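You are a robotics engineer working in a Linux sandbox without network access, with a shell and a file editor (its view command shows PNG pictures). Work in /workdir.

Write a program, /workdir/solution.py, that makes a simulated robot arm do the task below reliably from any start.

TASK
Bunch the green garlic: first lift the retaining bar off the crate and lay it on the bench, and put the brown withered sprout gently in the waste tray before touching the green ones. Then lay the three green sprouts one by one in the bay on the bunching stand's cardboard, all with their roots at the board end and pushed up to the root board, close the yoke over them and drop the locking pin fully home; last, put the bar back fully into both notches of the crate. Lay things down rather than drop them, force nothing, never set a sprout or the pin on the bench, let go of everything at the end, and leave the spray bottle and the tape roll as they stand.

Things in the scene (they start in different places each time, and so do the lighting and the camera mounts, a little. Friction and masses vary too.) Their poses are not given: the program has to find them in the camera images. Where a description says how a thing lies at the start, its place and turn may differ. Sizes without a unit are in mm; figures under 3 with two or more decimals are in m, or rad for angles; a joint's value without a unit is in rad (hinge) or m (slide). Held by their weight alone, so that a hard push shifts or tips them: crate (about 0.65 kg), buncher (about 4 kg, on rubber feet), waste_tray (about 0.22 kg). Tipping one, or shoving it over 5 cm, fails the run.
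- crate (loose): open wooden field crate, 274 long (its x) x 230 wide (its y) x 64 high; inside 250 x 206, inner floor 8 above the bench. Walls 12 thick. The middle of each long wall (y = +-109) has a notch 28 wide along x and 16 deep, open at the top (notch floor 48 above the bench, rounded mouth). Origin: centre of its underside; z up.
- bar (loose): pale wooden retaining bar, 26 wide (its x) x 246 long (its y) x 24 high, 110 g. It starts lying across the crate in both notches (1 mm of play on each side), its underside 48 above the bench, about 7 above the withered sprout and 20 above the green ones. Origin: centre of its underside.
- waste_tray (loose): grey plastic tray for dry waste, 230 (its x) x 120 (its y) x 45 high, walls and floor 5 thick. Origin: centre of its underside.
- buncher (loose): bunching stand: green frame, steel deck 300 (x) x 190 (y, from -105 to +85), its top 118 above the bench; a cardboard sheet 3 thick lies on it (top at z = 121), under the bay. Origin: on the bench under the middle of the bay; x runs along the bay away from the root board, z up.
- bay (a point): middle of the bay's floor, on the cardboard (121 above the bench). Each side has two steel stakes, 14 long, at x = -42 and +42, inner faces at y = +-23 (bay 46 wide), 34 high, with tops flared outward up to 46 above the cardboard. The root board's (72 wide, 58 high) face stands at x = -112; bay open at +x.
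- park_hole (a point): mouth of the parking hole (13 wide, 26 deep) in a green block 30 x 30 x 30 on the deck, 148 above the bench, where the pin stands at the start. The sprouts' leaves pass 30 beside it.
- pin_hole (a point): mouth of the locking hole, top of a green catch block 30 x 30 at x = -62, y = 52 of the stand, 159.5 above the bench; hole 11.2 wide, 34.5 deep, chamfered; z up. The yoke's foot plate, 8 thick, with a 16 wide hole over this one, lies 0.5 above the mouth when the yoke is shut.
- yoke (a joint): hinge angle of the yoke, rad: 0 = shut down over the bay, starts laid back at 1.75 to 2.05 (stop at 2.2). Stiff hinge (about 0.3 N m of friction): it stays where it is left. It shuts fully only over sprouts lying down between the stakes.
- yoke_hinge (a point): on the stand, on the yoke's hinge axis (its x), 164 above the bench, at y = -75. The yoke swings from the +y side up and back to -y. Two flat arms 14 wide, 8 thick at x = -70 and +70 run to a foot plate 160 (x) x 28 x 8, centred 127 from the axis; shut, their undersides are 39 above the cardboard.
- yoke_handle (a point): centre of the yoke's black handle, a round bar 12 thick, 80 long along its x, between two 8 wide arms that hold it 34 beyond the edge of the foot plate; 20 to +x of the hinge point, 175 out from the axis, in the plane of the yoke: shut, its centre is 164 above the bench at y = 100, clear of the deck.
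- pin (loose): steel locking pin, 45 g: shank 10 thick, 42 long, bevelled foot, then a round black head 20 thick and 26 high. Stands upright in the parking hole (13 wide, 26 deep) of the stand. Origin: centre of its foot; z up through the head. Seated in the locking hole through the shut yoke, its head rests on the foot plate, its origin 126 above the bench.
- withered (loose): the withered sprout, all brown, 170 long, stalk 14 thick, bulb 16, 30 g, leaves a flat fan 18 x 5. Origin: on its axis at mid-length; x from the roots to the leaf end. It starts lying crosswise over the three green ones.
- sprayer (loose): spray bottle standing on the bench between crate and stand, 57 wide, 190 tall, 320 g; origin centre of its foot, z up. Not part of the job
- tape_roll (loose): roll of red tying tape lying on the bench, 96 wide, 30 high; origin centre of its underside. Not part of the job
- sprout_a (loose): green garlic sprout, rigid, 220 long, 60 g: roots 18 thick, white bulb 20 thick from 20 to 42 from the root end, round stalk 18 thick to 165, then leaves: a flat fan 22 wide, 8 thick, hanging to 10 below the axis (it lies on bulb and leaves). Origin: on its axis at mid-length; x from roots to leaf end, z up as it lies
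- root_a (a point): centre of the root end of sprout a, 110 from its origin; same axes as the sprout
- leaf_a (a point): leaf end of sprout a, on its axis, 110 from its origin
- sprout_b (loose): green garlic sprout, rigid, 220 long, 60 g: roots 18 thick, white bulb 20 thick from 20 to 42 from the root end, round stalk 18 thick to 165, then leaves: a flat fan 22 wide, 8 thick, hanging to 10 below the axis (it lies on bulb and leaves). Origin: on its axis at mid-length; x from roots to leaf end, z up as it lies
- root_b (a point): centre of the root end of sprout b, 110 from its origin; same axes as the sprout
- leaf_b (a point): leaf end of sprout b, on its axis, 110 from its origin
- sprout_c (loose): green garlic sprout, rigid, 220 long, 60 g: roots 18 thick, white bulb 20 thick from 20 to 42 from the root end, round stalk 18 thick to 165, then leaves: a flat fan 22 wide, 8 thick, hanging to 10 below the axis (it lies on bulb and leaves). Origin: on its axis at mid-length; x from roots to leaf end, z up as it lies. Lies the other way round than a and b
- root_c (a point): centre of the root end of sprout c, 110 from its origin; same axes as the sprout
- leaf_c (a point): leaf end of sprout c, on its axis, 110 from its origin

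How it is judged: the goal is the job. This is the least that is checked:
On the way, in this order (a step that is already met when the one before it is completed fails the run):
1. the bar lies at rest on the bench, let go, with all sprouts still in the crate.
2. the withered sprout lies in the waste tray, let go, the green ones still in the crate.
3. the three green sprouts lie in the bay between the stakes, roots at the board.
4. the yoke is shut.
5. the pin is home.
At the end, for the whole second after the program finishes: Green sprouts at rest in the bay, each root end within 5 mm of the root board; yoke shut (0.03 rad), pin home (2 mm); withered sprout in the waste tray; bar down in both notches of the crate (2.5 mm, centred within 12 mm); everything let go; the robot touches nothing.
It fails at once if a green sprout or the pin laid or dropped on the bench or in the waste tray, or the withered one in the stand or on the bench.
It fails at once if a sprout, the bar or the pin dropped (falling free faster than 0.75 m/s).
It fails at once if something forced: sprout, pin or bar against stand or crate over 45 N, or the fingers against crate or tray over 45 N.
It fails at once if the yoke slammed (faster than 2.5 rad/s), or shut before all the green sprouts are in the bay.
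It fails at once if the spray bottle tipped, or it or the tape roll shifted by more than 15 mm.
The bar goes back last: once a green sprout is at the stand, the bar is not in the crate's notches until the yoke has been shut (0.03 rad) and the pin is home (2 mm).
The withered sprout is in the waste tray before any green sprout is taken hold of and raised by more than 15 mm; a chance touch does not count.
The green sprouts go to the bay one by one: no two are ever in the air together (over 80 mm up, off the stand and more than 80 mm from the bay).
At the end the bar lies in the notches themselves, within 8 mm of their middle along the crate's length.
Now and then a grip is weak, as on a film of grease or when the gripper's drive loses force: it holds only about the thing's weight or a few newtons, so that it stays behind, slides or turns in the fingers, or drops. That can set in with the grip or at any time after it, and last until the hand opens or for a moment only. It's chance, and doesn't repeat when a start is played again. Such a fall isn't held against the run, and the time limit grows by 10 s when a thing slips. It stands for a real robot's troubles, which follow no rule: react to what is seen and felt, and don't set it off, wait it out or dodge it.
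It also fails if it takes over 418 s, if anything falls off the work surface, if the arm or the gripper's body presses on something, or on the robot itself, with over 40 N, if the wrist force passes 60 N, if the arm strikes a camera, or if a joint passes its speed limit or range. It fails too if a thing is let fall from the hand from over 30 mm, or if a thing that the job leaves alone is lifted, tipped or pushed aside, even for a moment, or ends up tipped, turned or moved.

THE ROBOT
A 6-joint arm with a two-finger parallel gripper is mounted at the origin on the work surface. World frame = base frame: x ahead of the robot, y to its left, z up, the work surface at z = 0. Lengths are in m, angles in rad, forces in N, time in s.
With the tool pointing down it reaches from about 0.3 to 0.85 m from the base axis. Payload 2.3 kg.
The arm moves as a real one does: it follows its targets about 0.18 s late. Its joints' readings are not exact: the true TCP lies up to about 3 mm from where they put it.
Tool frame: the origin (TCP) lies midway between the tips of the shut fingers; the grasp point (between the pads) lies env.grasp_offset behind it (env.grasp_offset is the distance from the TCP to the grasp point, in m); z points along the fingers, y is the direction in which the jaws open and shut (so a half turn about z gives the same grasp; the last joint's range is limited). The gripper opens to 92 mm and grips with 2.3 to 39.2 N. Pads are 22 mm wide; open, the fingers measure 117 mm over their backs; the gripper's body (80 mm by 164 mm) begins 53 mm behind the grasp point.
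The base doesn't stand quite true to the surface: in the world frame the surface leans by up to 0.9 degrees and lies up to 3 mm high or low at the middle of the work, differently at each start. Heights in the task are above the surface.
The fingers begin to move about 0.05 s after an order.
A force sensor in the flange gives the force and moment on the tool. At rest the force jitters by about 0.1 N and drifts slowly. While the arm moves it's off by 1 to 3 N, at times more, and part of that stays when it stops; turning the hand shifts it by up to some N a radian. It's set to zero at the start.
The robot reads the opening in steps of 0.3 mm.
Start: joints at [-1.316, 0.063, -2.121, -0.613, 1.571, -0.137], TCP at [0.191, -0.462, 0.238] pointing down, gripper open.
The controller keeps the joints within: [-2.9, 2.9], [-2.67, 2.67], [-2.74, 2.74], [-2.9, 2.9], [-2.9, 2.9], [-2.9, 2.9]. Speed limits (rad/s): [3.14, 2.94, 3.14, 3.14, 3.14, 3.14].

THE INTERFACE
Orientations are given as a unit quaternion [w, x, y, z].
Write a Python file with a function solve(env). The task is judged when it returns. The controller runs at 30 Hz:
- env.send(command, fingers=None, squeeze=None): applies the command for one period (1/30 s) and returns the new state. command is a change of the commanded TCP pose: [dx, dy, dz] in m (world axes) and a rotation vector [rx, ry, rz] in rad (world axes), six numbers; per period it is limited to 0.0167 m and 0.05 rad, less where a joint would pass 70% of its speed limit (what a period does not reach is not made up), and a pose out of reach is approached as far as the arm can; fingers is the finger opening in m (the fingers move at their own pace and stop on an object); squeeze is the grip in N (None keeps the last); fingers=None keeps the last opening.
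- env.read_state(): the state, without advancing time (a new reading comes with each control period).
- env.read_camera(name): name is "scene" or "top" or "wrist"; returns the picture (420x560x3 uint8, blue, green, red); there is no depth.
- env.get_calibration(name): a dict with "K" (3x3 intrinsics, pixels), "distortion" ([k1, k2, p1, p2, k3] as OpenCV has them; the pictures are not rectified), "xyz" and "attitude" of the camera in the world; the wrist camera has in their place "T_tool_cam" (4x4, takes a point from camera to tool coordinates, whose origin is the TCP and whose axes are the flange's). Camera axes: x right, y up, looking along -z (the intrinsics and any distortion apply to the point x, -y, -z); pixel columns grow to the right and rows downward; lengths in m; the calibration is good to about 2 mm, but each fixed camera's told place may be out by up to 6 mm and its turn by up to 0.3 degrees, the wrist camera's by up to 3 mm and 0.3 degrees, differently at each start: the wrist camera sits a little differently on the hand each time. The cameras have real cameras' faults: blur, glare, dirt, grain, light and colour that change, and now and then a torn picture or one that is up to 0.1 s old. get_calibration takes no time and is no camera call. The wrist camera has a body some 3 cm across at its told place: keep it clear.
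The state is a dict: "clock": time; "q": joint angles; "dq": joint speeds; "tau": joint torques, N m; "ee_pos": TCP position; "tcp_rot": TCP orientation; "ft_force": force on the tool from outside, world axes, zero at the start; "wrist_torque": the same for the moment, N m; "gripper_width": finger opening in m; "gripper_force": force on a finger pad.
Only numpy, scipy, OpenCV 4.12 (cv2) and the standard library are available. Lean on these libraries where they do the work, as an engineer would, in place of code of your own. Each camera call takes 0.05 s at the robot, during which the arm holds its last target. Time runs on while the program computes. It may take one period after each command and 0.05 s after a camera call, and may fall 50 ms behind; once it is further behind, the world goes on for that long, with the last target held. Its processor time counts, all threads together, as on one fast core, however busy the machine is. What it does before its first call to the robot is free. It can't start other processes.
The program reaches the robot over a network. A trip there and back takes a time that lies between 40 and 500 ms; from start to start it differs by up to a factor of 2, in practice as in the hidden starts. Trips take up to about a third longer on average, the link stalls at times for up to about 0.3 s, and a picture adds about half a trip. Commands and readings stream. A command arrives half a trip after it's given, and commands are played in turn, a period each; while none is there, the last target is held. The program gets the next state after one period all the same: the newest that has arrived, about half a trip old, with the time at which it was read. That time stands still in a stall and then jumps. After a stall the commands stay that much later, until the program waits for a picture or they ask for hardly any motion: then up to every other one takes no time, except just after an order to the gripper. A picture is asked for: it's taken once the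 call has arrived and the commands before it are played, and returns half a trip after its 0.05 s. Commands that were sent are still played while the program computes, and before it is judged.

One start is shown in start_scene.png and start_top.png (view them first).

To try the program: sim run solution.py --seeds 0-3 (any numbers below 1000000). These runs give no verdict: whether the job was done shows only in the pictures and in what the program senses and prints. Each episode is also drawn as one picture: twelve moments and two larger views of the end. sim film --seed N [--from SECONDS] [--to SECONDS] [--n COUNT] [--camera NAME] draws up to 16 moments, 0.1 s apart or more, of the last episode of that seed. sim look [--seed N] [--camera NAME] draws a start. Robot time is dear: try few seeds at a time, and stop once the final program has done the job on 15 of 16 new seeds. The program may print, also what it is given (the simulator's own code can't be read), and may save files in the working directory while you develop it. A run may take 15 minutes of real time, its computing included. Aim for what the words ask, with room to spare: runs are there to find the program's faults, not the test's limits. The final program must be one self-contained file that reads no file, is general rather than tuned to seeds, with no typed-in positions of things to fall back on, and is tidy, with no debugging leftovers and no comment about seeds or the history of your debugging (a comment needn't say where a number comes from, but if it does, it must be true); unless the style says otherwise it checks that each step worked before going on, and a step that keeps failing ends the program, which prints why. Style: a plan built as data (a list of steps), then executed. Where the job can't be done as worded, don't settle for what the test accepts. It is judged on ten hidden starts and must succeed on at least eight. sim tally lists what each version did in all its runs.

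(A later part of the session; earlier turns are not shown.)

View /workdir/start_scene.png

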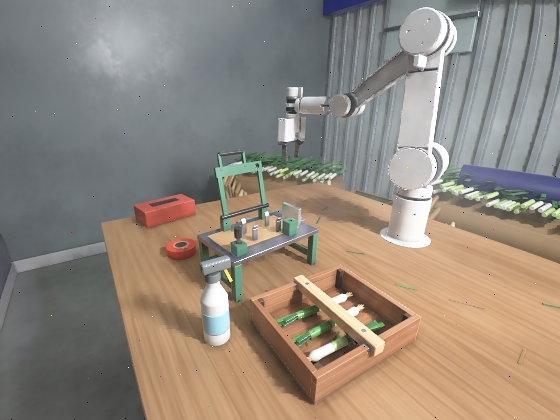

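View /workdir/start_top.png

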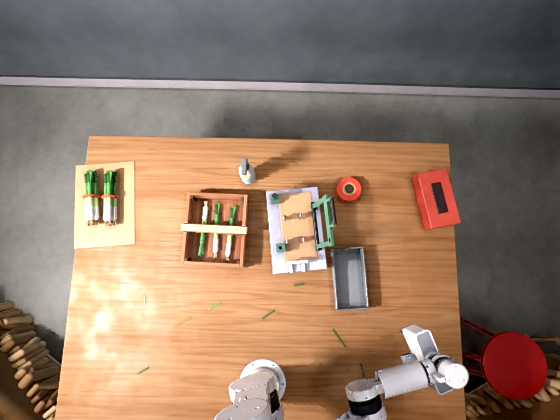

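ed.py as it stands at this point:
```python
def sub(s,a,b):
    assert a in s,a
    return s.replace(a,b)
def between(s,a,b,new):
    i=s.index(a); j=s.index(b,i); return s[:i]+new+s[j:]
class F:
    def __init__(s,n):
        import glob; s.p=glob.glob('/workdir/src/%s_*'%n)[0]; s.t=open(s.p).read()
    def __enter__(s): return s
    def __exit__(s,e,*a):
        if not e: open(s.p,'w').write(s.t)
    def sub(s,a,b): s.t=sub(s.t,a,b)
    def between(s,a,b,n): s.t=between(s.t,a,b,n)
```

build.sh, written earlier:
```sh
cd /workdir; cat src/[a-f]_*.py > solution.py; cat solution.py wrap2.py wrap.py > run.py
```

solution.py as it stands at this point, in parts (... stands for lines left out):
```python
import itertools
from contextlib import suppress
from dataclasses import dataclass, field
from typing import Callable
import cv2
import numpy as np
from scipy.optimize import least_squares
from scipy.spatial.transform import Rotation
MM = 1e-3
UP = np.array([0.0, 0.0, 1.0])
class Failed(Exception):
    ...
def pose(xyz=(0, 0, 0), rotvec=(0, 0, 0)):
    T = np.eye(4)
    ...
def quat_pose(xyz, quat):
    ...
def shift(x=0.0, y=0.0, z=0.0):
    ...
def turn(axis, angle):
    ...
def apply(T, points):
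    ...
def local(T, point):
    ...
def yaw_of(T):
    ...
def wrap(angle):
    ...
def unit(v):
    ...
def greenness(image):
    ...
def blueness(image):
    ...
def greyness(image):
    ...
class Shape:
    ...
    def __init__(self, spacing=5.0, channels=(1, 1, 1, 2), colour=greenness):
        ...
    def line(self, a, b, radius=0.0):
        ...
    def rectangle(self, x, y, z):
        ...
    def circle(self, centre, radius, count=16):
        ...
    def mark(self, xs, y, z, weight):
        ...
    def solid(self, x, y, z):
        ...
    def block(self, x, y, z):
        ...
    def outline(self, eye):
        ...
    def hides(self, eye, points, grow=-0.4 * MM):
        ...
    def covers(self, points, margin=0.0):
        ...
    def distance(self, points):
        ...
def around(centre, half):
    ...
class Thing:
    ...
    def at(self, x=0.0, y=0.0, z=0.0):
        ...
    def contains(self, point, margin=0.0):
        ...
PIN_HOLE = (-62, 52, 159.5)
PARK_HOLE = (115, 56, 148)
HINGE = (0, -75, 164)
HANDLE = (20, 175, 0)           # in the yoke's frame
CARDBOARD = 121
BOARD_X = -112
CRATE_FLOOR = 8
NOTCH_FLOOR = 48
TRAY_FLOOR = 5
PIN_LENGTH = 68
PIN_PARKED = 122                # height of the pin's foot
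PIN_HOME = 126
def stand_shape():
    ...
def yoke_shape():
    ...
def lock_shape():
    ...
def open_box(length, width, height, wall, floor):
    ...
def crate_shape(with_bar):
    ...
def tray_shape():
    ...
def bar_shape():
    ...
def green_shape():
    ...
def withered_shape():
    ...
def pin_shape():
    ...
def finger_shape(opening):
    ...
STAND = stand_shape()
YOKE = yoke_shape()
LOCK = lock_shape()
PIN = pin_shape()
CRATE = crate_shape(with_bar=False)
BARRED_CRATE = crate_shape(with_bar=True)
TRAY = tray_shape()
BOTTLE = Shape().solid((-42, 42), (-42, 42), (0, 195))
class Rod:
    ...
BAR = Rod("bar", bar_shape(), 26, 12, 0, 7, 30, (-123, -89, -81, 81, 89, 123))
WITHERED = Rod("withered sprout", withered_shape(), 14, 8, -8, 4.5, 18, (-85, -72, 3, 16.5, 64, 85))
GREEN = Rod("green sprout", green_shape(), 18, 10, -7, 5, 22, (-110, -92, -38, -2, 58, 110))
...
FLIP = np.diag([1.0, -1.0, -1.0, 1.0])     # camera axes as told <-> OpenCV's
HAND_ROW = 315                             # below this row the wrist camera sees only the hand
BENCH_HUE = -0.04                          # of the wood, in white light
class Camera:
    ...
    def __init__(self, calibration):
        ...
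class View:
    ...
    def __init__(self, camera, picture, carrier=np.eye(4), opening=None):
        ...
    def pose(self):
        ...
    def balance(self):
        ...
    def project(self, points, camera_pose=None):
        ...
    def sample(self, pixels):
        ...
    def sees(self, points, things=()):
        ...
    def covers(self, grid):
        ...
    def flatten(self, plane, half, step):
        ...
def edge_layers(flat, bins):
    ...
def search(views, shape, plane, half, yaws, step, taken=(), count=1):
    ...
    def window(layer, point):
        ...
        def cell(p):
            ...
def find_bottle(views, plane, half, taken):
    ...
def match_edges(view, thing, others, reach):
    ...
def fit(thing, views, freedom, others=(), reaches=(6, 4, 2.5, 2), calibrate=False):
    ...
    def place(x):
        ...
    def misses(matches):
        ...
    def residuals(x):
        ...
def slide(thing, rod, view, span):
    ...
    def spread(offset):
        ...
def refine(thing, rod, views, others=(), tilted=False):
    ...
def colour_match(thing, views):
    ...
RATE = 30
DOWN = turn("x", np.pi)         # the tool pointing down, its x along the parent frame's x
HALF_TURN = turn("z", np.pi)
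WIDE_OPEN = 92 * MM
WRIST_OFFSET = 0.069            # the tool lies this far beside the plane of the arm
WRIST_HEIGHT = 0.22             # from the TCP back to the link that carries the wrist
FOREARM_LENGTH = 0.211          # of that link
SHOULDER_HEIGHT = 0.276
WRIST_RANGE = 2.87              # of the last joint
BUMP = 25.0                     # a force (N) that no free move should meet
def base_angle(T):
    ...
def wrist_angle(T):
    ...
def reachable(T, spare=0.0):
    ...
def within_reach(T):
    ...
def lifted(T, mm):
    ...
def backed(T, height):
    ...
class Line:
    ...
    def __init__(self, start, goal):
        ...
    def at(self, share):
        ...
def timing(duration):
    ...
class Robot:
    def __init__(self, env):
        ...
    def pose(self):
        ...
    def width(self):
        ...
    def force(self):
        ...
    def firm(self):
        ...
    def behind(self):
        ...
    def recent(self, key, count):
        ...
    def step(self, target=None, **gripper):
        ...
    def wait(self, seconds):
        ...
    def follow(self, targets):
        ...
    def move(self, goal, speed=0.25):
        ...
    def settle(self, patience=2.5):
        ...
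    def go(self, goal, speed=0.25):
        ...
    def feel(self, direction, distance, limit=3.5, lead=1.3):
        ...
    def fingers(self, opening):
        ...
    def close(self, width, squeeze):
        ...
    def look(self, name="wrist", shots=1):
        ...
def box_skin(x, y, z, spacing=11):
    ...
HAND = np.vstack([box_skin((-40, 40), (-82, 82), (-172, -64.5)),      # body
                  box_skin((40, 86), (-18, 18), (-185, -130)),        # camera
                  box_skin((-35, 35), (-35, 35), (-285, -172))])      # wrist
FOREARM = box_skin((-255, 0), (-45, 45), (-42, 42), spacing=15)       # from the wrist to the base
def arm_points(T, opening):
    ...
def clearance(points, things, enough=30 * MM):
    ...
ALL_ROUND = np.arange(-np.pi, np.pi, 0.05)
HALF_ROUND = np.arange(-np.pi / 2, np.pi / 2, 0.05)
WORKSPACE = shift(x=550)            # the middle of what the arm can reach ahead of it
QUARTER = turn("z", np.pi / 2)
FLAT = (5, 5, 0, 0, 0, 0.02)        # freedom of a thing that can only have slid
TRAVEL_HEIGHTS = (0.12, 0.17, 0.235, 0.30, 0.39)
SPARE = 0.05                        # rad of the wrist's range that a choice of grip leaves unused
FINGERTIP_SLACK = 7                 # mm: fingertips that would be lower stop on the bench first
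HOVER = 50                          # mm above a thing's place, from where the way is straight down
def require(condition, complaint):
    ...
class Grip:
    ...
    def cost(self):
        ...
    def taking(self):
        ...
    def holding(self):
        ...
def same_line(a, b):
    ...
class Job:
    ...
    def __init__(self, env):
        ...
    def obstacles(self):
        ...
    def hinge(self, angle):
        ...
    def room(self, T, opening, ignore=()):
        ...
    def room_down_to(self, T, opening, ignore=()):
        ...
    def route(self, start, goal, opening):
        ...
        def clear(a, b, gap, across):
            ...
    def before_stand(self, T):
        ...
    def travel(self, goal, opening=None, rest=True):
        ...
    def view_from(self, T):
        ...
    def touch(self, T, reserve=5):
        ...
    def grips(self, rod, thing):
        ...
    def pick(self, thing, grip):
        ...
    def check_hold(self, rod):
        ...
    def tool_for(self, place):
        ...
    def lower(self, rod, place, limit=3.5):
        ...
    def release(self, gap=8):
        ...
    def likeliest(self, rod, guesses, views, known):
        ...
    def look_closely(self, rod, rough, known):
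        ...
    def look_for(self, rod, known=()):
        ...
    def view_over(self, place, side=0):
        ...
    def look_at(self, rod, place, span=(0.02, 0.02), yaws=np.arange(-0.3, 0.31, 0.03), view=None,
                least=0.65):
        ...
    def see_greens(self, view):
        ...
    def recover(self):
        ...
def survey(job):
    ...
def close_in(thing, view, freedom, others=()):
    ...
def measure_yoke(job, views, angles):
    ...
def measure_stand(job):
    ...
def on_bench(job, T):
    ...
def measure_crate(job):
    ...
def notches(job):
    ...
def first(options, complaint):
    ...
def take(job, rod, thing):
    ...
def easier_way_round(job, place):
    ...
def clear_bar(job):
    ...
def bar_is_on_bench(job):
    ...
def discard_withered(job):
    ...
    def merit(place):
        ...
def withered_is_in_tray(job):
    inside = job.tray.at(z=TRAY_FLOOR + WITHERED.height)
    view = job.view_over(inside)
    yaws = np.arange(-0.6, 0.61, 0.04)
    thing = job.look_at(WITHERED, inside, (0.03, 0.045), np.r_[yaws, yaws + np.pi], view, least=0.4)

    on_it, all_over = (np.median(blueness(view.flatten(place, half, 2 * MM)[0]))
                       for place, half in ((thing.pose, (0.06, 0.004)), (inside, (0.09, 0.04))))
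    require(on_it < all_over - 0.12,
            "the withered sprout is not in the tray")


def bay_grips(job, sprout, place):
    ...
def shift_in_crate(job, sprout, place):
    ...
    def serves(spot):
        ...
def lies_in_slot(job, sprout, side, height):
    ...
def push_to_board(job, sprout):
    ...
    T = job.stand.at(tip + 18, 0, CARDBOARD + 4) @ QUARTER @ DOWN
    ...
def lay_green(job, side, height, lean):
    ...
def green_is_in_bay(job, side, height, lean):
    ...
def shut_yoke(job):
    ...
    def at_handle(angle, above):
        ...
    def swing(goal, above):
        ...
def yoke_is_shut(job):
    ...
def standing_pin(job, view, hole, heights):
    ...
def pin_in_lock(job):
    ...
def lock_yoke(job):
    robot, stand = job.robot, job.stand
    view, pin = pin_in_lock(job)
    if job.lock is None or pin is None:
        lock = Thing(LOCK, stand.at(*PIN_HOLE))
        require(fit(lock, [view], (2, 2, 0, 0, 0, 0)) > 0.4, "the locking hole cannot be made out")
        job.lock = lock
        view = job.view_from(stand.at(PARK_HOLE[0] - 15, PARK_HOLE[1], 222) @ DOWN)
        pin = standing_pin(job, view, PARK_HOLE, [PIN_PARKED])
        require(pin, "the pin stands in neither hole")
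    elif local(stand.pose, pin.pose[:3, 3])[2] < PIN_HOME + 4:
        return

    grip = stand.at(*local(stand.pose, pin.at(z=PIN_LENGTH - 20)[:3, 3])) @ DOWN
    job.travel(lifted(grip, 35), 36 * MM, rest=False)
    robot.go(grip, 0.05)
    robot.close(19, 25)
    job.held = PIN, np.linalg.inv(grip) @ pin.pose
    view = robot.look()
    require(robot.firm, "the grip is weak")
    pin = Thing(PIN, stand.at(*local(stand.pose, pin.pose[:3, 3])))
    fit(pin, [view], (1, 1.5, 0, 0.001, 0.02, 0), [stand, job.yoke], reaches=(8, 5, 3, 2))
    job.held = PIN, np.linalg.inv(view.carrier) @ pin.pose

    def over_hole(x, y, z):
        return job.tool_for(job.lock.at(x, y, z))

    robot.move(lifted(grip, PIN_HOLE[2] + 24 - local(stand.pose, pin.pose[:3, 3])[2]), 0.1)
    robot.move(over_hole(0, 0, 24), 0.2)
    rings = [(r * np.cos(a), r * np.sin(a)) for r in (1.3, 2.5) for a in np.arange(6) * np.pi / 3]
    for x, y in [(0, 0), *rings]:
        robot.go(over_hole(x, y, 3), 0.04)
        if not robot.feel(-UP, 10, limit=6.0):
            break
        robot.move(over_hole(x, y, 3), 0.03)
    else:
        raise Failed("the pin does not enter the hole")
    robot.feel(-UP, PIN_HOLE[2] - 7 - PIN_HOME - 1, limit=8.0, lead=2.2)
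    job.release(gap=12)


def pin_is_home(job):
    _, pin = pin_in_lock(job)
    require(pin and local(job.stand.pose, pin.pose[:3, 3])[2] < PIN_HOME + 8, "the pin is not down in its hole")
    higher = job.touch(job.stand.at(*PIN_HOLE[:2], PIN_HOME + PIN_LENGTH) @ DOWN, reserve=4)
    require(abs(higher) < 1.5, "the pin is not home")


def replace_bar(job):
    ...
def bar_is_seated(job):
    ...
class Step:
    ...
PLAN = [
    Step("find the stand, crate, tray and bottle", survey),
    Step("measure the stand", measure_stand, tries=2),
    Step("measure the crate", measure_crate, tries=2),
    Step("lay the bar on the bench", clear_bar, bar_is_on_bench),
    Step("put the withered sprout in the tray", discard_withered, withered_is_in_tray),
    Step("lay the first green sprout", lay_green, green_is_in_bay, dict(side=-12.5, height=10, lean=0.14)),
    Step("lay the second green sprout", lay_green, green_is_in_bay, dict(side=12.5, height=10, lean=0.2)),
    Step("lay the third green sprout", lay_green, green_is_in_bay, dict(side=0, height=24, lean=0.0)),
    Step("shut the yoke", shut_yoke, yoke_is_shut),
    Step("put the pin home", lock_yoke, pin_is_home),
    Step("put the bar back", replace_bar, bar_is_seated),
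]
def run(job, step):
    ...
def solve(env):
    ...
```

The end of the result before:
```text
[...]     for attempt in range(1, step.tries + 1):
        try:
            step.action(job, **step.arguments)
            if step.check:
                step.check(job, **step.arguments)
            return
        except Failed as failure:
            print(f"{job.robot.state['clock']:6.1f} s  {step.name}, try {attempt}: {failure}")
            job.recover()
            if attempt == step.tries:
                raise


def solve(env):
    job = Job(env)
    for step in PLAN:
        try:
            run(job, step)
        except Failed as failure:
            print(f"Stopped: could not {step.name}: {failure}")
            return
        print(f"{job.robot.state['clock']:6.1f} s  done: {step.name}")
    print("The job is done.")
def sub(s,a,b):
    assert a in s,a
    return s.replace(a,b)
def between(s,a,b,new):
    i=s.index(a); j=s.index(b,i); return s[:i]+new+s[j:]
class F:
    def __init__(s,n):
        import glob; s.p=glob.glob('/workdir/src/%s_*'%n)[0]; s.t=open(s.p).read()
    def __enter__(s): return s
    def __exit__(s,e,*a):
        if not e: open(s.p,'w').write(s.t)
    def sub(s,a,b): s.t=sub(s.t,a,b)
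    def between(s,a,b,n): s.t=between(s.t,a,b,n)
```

```bash
cd /workdir && python3 - <<'E'
from ed import *
with F('f') as f:
    f.sub("""    job.held = PIN, np.linalg.inv(grip) @ pin.pose
    view = robot.look()""","""    view = robot.look()""")
    f.sub("""    require(pin and local(job.stand.pose, pin.pose[:3, 3])[2] < PIN_HOME + 8, "the pin is not down in its hole")""",
"""    require(pin and local(job.stand.pose, pin.pose[:3, 3])[2] < PIN_HOME + 8,
            "the pin is not down in its hole")""")
    f.sub("""view, least=0.4)

    on_it""","""view, least=0.4)
    on_it""")
    f.sub("""    require(on_it < all_over - 0.12,
            "the withered sprout is not in the tray")""","""    require(on_it < all_over - 0.12, "the withered sprout is not in the tray")""")
with F('a') as f:
    f.t='''"""Bunch the green garlic.

PLAN, at the end of the file, lists the steps; each has an action, a check and a number of tries.
Things are found by matching models of their edges and colours to the pictures, heights that matter
are measured by touch, and whatever is carried is lowered until the wrist feels it rest.
Poses are 4x4 matrices in metres; sizes and offsets of things are in mm.
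"""
'''+f.t
E
sh build.sh; python3 -m pyflakes solution.py 2>&1 | head; awk 'length>110' solution.py; cat src/b_models.py src/c_vision.py
```

```text

# ---------------------------------------------------------------- the things (mm)

PIN_HOLE = (-62, 52, 159.5)
PARK_HOLE = (115, 56, 148)
HINGE = (0, -75, 164)
HANDLE = (20, 175, 0)           # in the yoke's frame
CARDBOARD = 121
BOARD_X = -112
CRATE_FLOOR = 8
NOTCH_FLOOR = 48
TRAY_FLOOR = 5
PIN_LENGTH = 68
PIN_PARKED = 122                # height of the pin's foot
PIN_HOME = 126


def stand_shape():
    s = Shape().block((-150, 150), (-105, 85), (108, 118))
    s.rectangle((BOARD_X, 133.5), (-78.5, 42), CARDBOARD)
    s.block((BOARD_X - 9, BOARD_X), (-36, 36), (118, 179))
    for x, y, z in (PIN_HOLE, PARK_HOLE):
        s.block(around(x, 15), around(y, 15), (118, z))
        s.mark((x - 10, x + 10), y, z, 8).mark((x - 40, x + 40), y, z, -4)
    s.circle(PIN_HOLE, 5.6).mark((-70, 70), HINGE[1] - 15, PIN_HOLE[2], 8)
    s.solid((-86, 86), around(HINGE[1], 6), around(HINGE[2], 6))
    for x in (-68, 68):
        s.solid(around(x, 12), around(HINGE[1], 10), (118, 164))
    for x, y in itertools.product((-42, 42), (-27, 27)):
        s.solid(around(x, 7), around(y, 4), (118, 167))
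    for x, y in itertools.product((-138, 138), (-93, 73)):
        s.solid(around(x, 11), around(y, 11), (0, 108))
    return s


def yoke_shape():
    """Origin on the hinge axis, y along the arms."""
    s = Shape().solid((-80, 80), (113, 141), (-4, 4)).solid((-28, 68), (170, 180), (-4, 4))
    for x in (-70, 70):
        s.solid(around(x, 7), (0, 113), (-4, 4))
    for x in (-24, 64):
        s.solid(around(x, 4), (141, 181), (-4, 4))
    for z in (-4, 4):
        s.rectangle((-80, 80), (113, 141), z)
        for x in (-77, -63, 63, 77):
            s.line((x, 15, z), (x, 110, z))
    return s.line((-15, 175, 0), (55, 175, 0), radius=6)


def lock_shape():
    """The shut yoke's foot plate round the locking hole; origin at the hole's mouth."""
    s = Shape(spacing=2.5).circle((0, 0, 8.5), 8, count=32)
    s.line((-18, -14, 8.5), (-18, 14, 8.5)).line((-18, 14, 8.5), (25, 14, 8.5))
    return s.line((2, -14, 8.5), (25, -14, 8.5))


def open_box(length, width, height, wall, floor):
    x, y = length / 2, width / 2
    s = Shape(spacing=7).rectangle((-x, x), (-y, y), height)
    s.rectangle((wall - x, x - wall), (wall - y, y - wall), height)
    s.solid((-x, x), (-y, y), (0, floor))
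    for side in (-1, 1):
        s.solid(around(side * (x - wall / 2), wall / 2), (-y, y), (0, height))
        s.solid((-x, x), around(side * (y - wall / 2), wall / 2), (0, height))
    return s


def crate_shape(with_bar):
    s = open_box(274, 230, 64, 12, CRATE_FLOOR)
    s.rows = s.rows[(np.abs(s.rows[:, 0]) > 20 * MM)]
    s.spacing = 3
    for x, y in itertools.product((-16.5, 16.5), (-115, 103)):
        s.line((x, y + 1, 64), (x, y + 11, 64))
    return s.rectangle((-13, 13), (-123, 123), 72) if with_bar else s


def tray_shape():
    s = open_box(230, 120, 45, 5, TRAY_FLOOR)
    s.colour = greyness
    for y in (-45, -15, 15, 45):
        s.mark(range(-100, 101, 25), y, 45, 3).mark((-130, 130), y, 45, -3)
    return s.mark(range(-100, 101, 25), -78, 45, -3).mark(range(-100, 101, 25), 78, 45, -3)


def bar_shape():
    """Origin at its centre, x along it."""
    s = Shape().solid((-123, 123), (-12.5, 12.5), (-12, 11))
    s.rectangle((-123, 123), (-12.8, 12.8), 11)
    return s.circle((-85, 0, 12), 5, count=8).circle((85, 0, 12), 5, count=8)


def green_shape():
    s = Shape(spacing=4, channels=(0.6, 0.3, 0.3, 3)).solid((-110, 110), (-8, 8), (-8, 5))
    s.line((-66, 0, 0), (-2, 0, 0), radius=9).line((-2, 0, 0), (56, 0, 0), radius=8.5)
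    s.line((-81, 0, 0), (-73, 0, 0), radius=10)
    for x, y in itertools.product((-38, -2, 58), (-4, 0, 4)):
        s.line((x, y - 2, 8.5), (x, y + 2, 8.5))
    s.line((-92, -3, 2), (-92, 3, 2))
    s.mark(range(3, 105, 6), 0, 0, 1.5).mark(range(-104, -40, 6), 0, 0, -1.5)
    return s.mark(range(5, 55, 10), 15, 0, -0.5).mark(range(5, 55, 10), -15, 0, -0.5)


def withered_shape():
    s = Shape(spacing=3, channels=(0.5, 0.5, 0.5, 5)).solid((-85, 85), (-6, 6), (-6, 4))
    s.line((-52, 0, 0), (25, 0, 0), radius=6.7).line((-66, 0, 0), (-54, 0, 0), radius=8)
    s.line((32, 6.3, 0), (70, 11, 0)).line((32, -6.3, 0), (76, -10, 0))
    for x, y in itertools.product((-72, 3, 16.5, 64), (-2, 2)):
        s.line((x, y - 2, 4), (x, y + 2, 4))
    s.line((84, -3, 0), (84, 3, 0))
    return s.mark(range(-65, 70, 5), 0, 0, -1.5)


def pin_shape():
    s = Shape(spacing=2).circle((0, 0, PIN_LENGTH), 10, count=32)
    s.line((0, 0, 44), (0, 0, 66), radius=10).line((0, 0, 3), (0, 0, 40), radius=5)
    s.circle((0, 0, 1.5), 5).solid((-3.5, 3.5), (-3.5, 3.5), (0, 42))
    return s.solid((-7, 7), (-7, 7), (42, PIN_LENGTH))


def finger_shape(opening):
    """The fingers in the tool frame, for an opening in m."""
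    s = Shape()
    for side in (-1, 1):
        for thick, wide, z in ((9, 11, (-22, 0)), (17, 12, (-40, -22)), (22, 13, (-64.5, -40))):
            s.solid((-wide, wide), around(side * (opening / MM + thick) / 2, thick / 2), z)
    return s


STAND = stand_shape()
YOKE = yoke_shape()
LOCK = lock_shape()
PIN = pin_shape()
CRATE = crate_shape(with_bar=False)
BARRED_CRATE = crate_shape(with_bar=True)
TRAY = tray_shape()
BOTTLE = Shape().solid((-42, 42), (-42, 42), (0, 195))


@dataclass(frozen=True)
class Rod:
    """A kind of long thing that is gripped across its x axis."""
    name: str
    shape: Shape
    width: float        # where it is gripped
    height: float       # of its axis, as it lies
    balance: float      # x of its centre of weight
    depth: float        # how far the fingertips reach below its axis
    squeeze: float      # N
    bands: tuple        # the x at which its colour changes, from end to end


BAR = Rod("bar", bar_shape(), 26, 12, 0, 7, 30, (-123, -89, -81, 81, 89, 123))
WITHERED = Rod("withered sprout", withered_shape(), 14, 8, -8, 4.5, 18, (-85, -72, 3, 16.5, 64, 85))
GREEN = Rod("green sprout", green_shape(), 18, 10, -7, 5, 22, (-110, -92, -38, -2, 58, 110))

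# ---------------------------------------------------------------- vision

FLIP = np.diag([1.0, -1.0, -1.0, 1.0])     # camera axes as told <-> OpenCV's
HAND_ROW = 315                             # below this row the wrist camera sees only the hand
BENCH_HUE = -0.04                          # of the wood, in white light


class Camera:
    """Intrinsics, and the pose in the world or (for the wrist camera) on the tool."""

    def __init__(self, calibration):
        self.K, self.distortion = calibration["K"], calibration["distortion"]
        self.cast = 0.0         # what the light and the camera add to every hue
        if "T_tool_cam" in calibration:
            self.mount = calibration["T_tool_cam"] @ FLIP
        else:
            self.mount = quat_pose(calibration["xyz"], calibration["attitude"]) @ FLIP


class View:
    """An undistorted picture, with the pose of what carried the camera."""

    def __init__(self, camera, picture, carrier=np.eye(4), opening=None):
        self.camera, self.carrier, self.opening = camera, carrier, opening
        picture = cv2.undistort(picture, camera.K, camera.distortion).astype(np.float32)
        picture = cv2.GaussianBlur(picture / np.percentile(picture[::4, ::4], 70), (0, 0), 0.7)
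        # A fourth channel, the hue: high on green, low on wood, and the same in light and shade.
        hue = np.log(picture + 0.05) @ np.float32([-0.4, 1.0, -0.6]) - camera.cast
        self.image = np.dstack([picture, hue]).astype(np.float32)

    @property
    def pose(self):
        return self.carrier @ self.camera.mount

    def balance(self):
        """Take the colour cast from this view, which must show mostly bench."""
        cast = float(np.median(self.image[130:HAND_ROW, 100:-100, 3])) - BENCH_HUE
        self.camera.cast += cast
        self.image[..., 3] -= cast

    def project(self, points, camera_pose=None):
        T = self.pose if camera_pose is None else camera_pose
        p = (points - T[:3, 3]) @ T[:3, :3] @ self.camera.K.T
        return p[..., :2] / np.maximum(p[..., 2:], 1e-6)

    def sample(self, pixels):
        return cv2.remap(self.image, pixels.astype(np.float32), None, cv2.INTER_LINEAR,
                         borderMode=cv2.BORDER_REPLICATE)

    def sees(self, points, things=()):
        """Which world points are in the picture and hidden neither by the hand nor by things."""
        size = np.array(self.image.shape[1::-1])
        seen = (np.abs(self.project(points) - size / 2) < size / 2 - 6).all(1)
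        eye = self.pose[:3, 3]
        for thing in things:
            inverse = np.linalg.inv(thing.pose)
            seen &= ~thing.shape.hides(apply(inverse, eye), apply(inverse, points))
        if self.opening is not None:
            in_tool = apply(np.linalg.inv(self.carrier), points)
            seen &= ~finger_shape(self.opening).hides(self.camera.mount[:3, 3], in_tool, grow=MM)
            seen &= self.project(points)[:, 1] < HAND_ROW
        return seen

    def covers(self, grid):
        """A quick, rough `sees` for a large grid of points: 1 where it is in the picture, else 0."""
        mask = np.zeros(self.image.shape[:2], np.float32)
        mask[4:HAND_ROW if self.opening else -4, 4:-4] = 1
        for box in finger_shape(self.opening).boxes if self.opening else ():
            corners = self.project(apply(self.carrier, list(itertools.product(*zip(*box)))))
            cv2.fillConvexPoly(mask, cv2.convexHull(corners.astype(np.int32)), 0)
        return cv2.remap(mask, self.project(grid).astype(np.float32), None, cv2.INTER_NEAREST)

    def flatten(self, plane, half, step):
        """The picture as it lies on the xy plane of `plane` (x along the columns), and the grid."""
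        x, y = np.meshgrid(*(np.arange(-h, h + step / 2, step) for h in half))
        grid = apply(plane, np.dstack([x, y, 0 * x]))
        return self.sample(self.project(grid)), grid


def edge_layers(flat, bins):
    """For each of `bins` directions, how clear an edge runs that way, from 0 to 1."""
    gx, gy = (cv2.Sobel(flat, -1, *order, scale=1 / 8) for order in ((1, 0), (0, 1)))
    xx, xy, yy = (gx * gx).sum(2), (gx * gy).sum(2), (gy * gy).sum(2)
    layers = []
    for angle in np.arange(bins) * np.pi / bins:
        c, s = float(np.cos(angle)), float(np.sin(angle))
        along = np.clip(c * c * xx + 2 * c * s * xy + s * s * yy, 0, xx + yy)
        edge = np.maximum(np.sqrt(xx + yy - along) - np.sqrt(along), 0)
        layers.append(edge / (edge + 0.12))
    return np.array(layers)


def search(views, shape, plane, half, yaws, step, taken=(), count=1):
    """The best matches of a shape lying on `plane`, within `half` (m) of its origin and not on
    the ground of a `taken` thing, as a list of (score, thing)."""
    bins = 12
    margin = int((np.linalg.norm(shape.rows[:, :2], axis=1).max() + 25 * MM) / step) + 1
    cells = np.array([int(h / step) for h in half])
    columns, rows = 2 * cells + 1
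    points, tangents = shape.outline(10 * UP)
    heights, mark_heights = (np.round(p[:, 2] / (3 * step)) * 3 * step for p in (points, shape.marks))
    layers, colours = dict.fromkeys(heights, 0.0), dict.fromkeys(mark_heights, 0.0)
    for view, z in itertools.product(views, {*layers, *colours}):
        flat, grid = view.flatten(plane @ pose(z * UP), (cells + margin) * step, step)
        weight = view.covers(grid) / len(views)
        if z in layers:
            layers[z] = layers[z] + weight * edge_layers(flat * shape.channels, bins)
        if z in colours:
            colours[z] = colours[z] + weight * shape.colour(flat)

    def window(layer, point):
        u, v = point
        return layer[v:v + rows, u:u + columns]

    scores = np.zeros((len(yaws), rows, columns), np.float32)
    for total, yaw in zip(scores, yaws):
        def cell(p):
            return np.round(apply(turn("z", yaw), p)[:, :2] / step).astype(int) + margin
        angles = np.round((np.arctan2(tangents[:, 1], tangents[:, 0]) + yaw) * bins / np.pi)
        for point, z, angle in zip(cell(points), heights, angles.astype(int) % bins):
            total += window(layers[z][angle], point)
        for point, z, weight in zip(cell(shape.marks[:, :3]), mark_heights, shape.marks[:, 3]):
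            total += float(weight) * window(colours[z], point)

    grid = views[0].flatten(plane, cells * step, step)[1].reshape(-1, 3)
    best, best_yaw = scores.max(0).ravel() / len(points), scores.argmax(0).ravel()
    for thing in taken:
        best[thing.shape.covers(apply(np.linalg.inv(thing.pose), grid), 50 * MM)] = 0
    found = []
    for _ in range(count):
        k = best.argmax()
        thing = Thing(shape, plane @ pose(local(plane, grid[k]) * MM, yaws[best_yaw[k]] * UP))
        found.append((best[k], thing))
        best[shape.covers(apply(np.linalg.inv(thing.pose), grid), 3 * MM)] = 0
    return found


def find_bottle(views, plane, half, taken):
    """The bottle, seen from above as a spot that is bluer than the bench all round it."""
    disc = cv2.getStructuringElement(cv2.MORPH_ELLIPSE, (31, 31))
    spot = 0.0
    for view in views:
        flat, grid = view.flatten(plane @ shift(z=90), half, 3 * MM)
        blue = cv2.GaussianBlur(blueness(flat), (0, 0), 1.5)
        spot = spot + view.covers(grid) * cv2.morphologyEx(blue, cv2.MORPH_TOPHAT, disc)
    spot, grid = cv2.GaussianBlur(spot, (0, 0), 5).ravel(), grid.reshape(-1, 3)
    for thing in taken:
        spot[thing.shape.covers(apply(np.linalg.inv(thing.pose), grid), 25 * MM)] = 0
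    return Thing(BOTTLE, plane @ shift(*local(plane, grid[spot.argmax()])[:2]))


def match_edges(view, thing, others, reach):
    """Pair a thing's visible edge points with the picture's edges, `reach` pixels to each side."""
    points, tangents = thing.shape.outline(local(thing.pose, view.pose[:3, 3]) * MM)
    seen = view.sees(apply(thing.pose, points), others)
    points, tangents = points[seen], tangents[seen]
    if not len(points):
        return points, np.zeros((0, 2)), np.zeros((0, 2)), np.zeros(0)
    pixels = view.project(apply(thing.pose, points))
    along = unit(view.project(apply(thing.pose, points + MM * tangents)) - pixels)
    normals = along[:, ::-1] * (1, -1)
    offsets = np.arange(-reach - 1, reach + 1.01, 0.5)
    across = pixels[:, None] + offsets[:, None] * normals[:, None]
    profile = np.mean([view.sample(across + k * along[:, None]) for k in (-1.5, 0, 1.5)], axis=0)
    slope = np.linalg.norm((profile[:, 2:] - profile[:, :-2]) * thing.shape.channels, axis=2)
    left, mid, right = slope[:, :-2], slope[:, 1:-1], slope[:, 2:]
    offsets = offsets[2:-2]
    merit = ((mid >= left) & (mid > right)) * np.sqrt(mid) * np.exp(-0.7 * (offsets / reach) ** 2)
    at = np.arange(len(points)), merit.argmax(1)
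    bend = np.minimum(left[at] - 2 * mid[at] + right[at], -1e-9)
    found = offsets[at[1]] + np.clip(0.25 * (left[at] - right[at]) / bend, -0.25, 0.25)
    weights = (merit[at] > 0) * mid[at] ** 2 / (mid[at] ** 2 + 0.05 ** 2)
    return points, pixels + found[:, None] * normals, normals, weights


def fit(thing, views, freedom, others=(), reaches=(6, 4, 2.5, 2), calibrate=False):
    """Move a thing onto its edges in the views; returns the share of its edges that agree.

    `freedom` is how far it may be out, in its own frame: x, y, z in mm, then three turns in rad.
    With `calibrate`, the camera's mount is fitted along with it.
    """
    scale = np.r_[np.array(freedom[:3]) * MM, freedom[3:], [2 * MM] * 3, [0.004] * 3]
    scale[6:] *= calibrate
    free = scale > 0
    camera, start, mount = views[0].camera, thing.pose, views[0].camera.mount

    def place(x):
        change = np.zeros(12)
        change[free] = x * scale[free]
        thing.pose = start @ pose(change[:3], change[3:6])
        camera.mount = mount @ pose(change[6:9], change[9:])

    def misses(matches):
        return np.concatenate([((view.project(apply(thing.pose, points)) - found) * normals).sum(1)
                               for view, (points, found, normals, _) in zip(views, matches)])

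    def residuals(x):
        place(x)
        miss = misses(matches)
        return np.r_[weights * miss / (1 + (3 * miss / reach) ** 2) ** 0.35, 1.5 * x]

    x = np.zeros(free.sum())
    for reach in reaches:
        matches = [match_edges(view, thing, [thing, *others], reach) for view in views]
        weights = np.concatenate([match[3] for match in matches])
        if len(weights) < 8:
            return 0.0
        x = least_squares(residuals, x, method="lm", max_nfev=8 * (len(x) + 1), ftol=1e-4).x
        place(x)
    return np.mean(np.exp(-misses(matches) ** 2 / 1.5) * np.minimum(weights / 0.6, 1))


def slide(thing, rod, view, span):
    """Shift a rod along its axis, by up to `span` mm, until its bands of colour lie right."""
    xs = np.arange(rod.bands[0] - 12.0, rod.bands[-1] + 12.0)
    lines = [np.c_[xs, y + 0 * xs, rod.width / 2.5 + 0 * xs] * MM for y in (-2.5, 0, 2.5)]
    points = apply(thing.pose, np.array(lines))
    seen = view.sees(points[1])
    if seen.sum() < 30:
        return
    colours = view.sample(view.project(points)).mean(0)[seen] * (0.8, 0.3, 0.3, 3)

    def spread(offset):
        band = np.digitize(xs[seen] - offset, rod.bands)
        return sum(np.abs(colours[band == k] - np.median(colours[band == k], axis=0)).sum()
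                   for k in np.unique(band))

    thing.pose = thing.at(x=min(np.arange(-span, span + 0.5), key=spread))


def refine(thing, rod, views, others=(), tilted=False):
    """Fit a rod that has been roughly found; returns the share of its edges that agree."""
    if tilted:
        fit(thing, views, (3, 6, 25, 0, 0.2, 0.08), others, reaches=(10, 8, 6, 4, 3))
    else:
        fit(thing, views, (2, 4, 0, 0, 0, 0.04), others, reaches=(5, 3))
    slide(thing, rod, views[0], 20)
    return fit(thing, views, (1.5, 2, 5 * tilted, 0, 0.05 * tilted, 0.02), others, reaches=(3, 2))


def colour_match(thing, views):
    """How well a thing has its colour where it should and nowhere else, from -1 to 1."""
    marks = thing.shape.marks
    if not len(marks):
        return 0.0
    points = apply(thing.pose, marks[:, :3])[None]
    colour = np.mean([cv2.remap(thing.shape.colour(view.image), view.project(points).astype(np.float32),
                                None, cv2.INTER_LINEAR)[0] for view in views], axis=0)
    return colour @ marks[:, 3] / np.abs(marks[:, 3]).sum()
```

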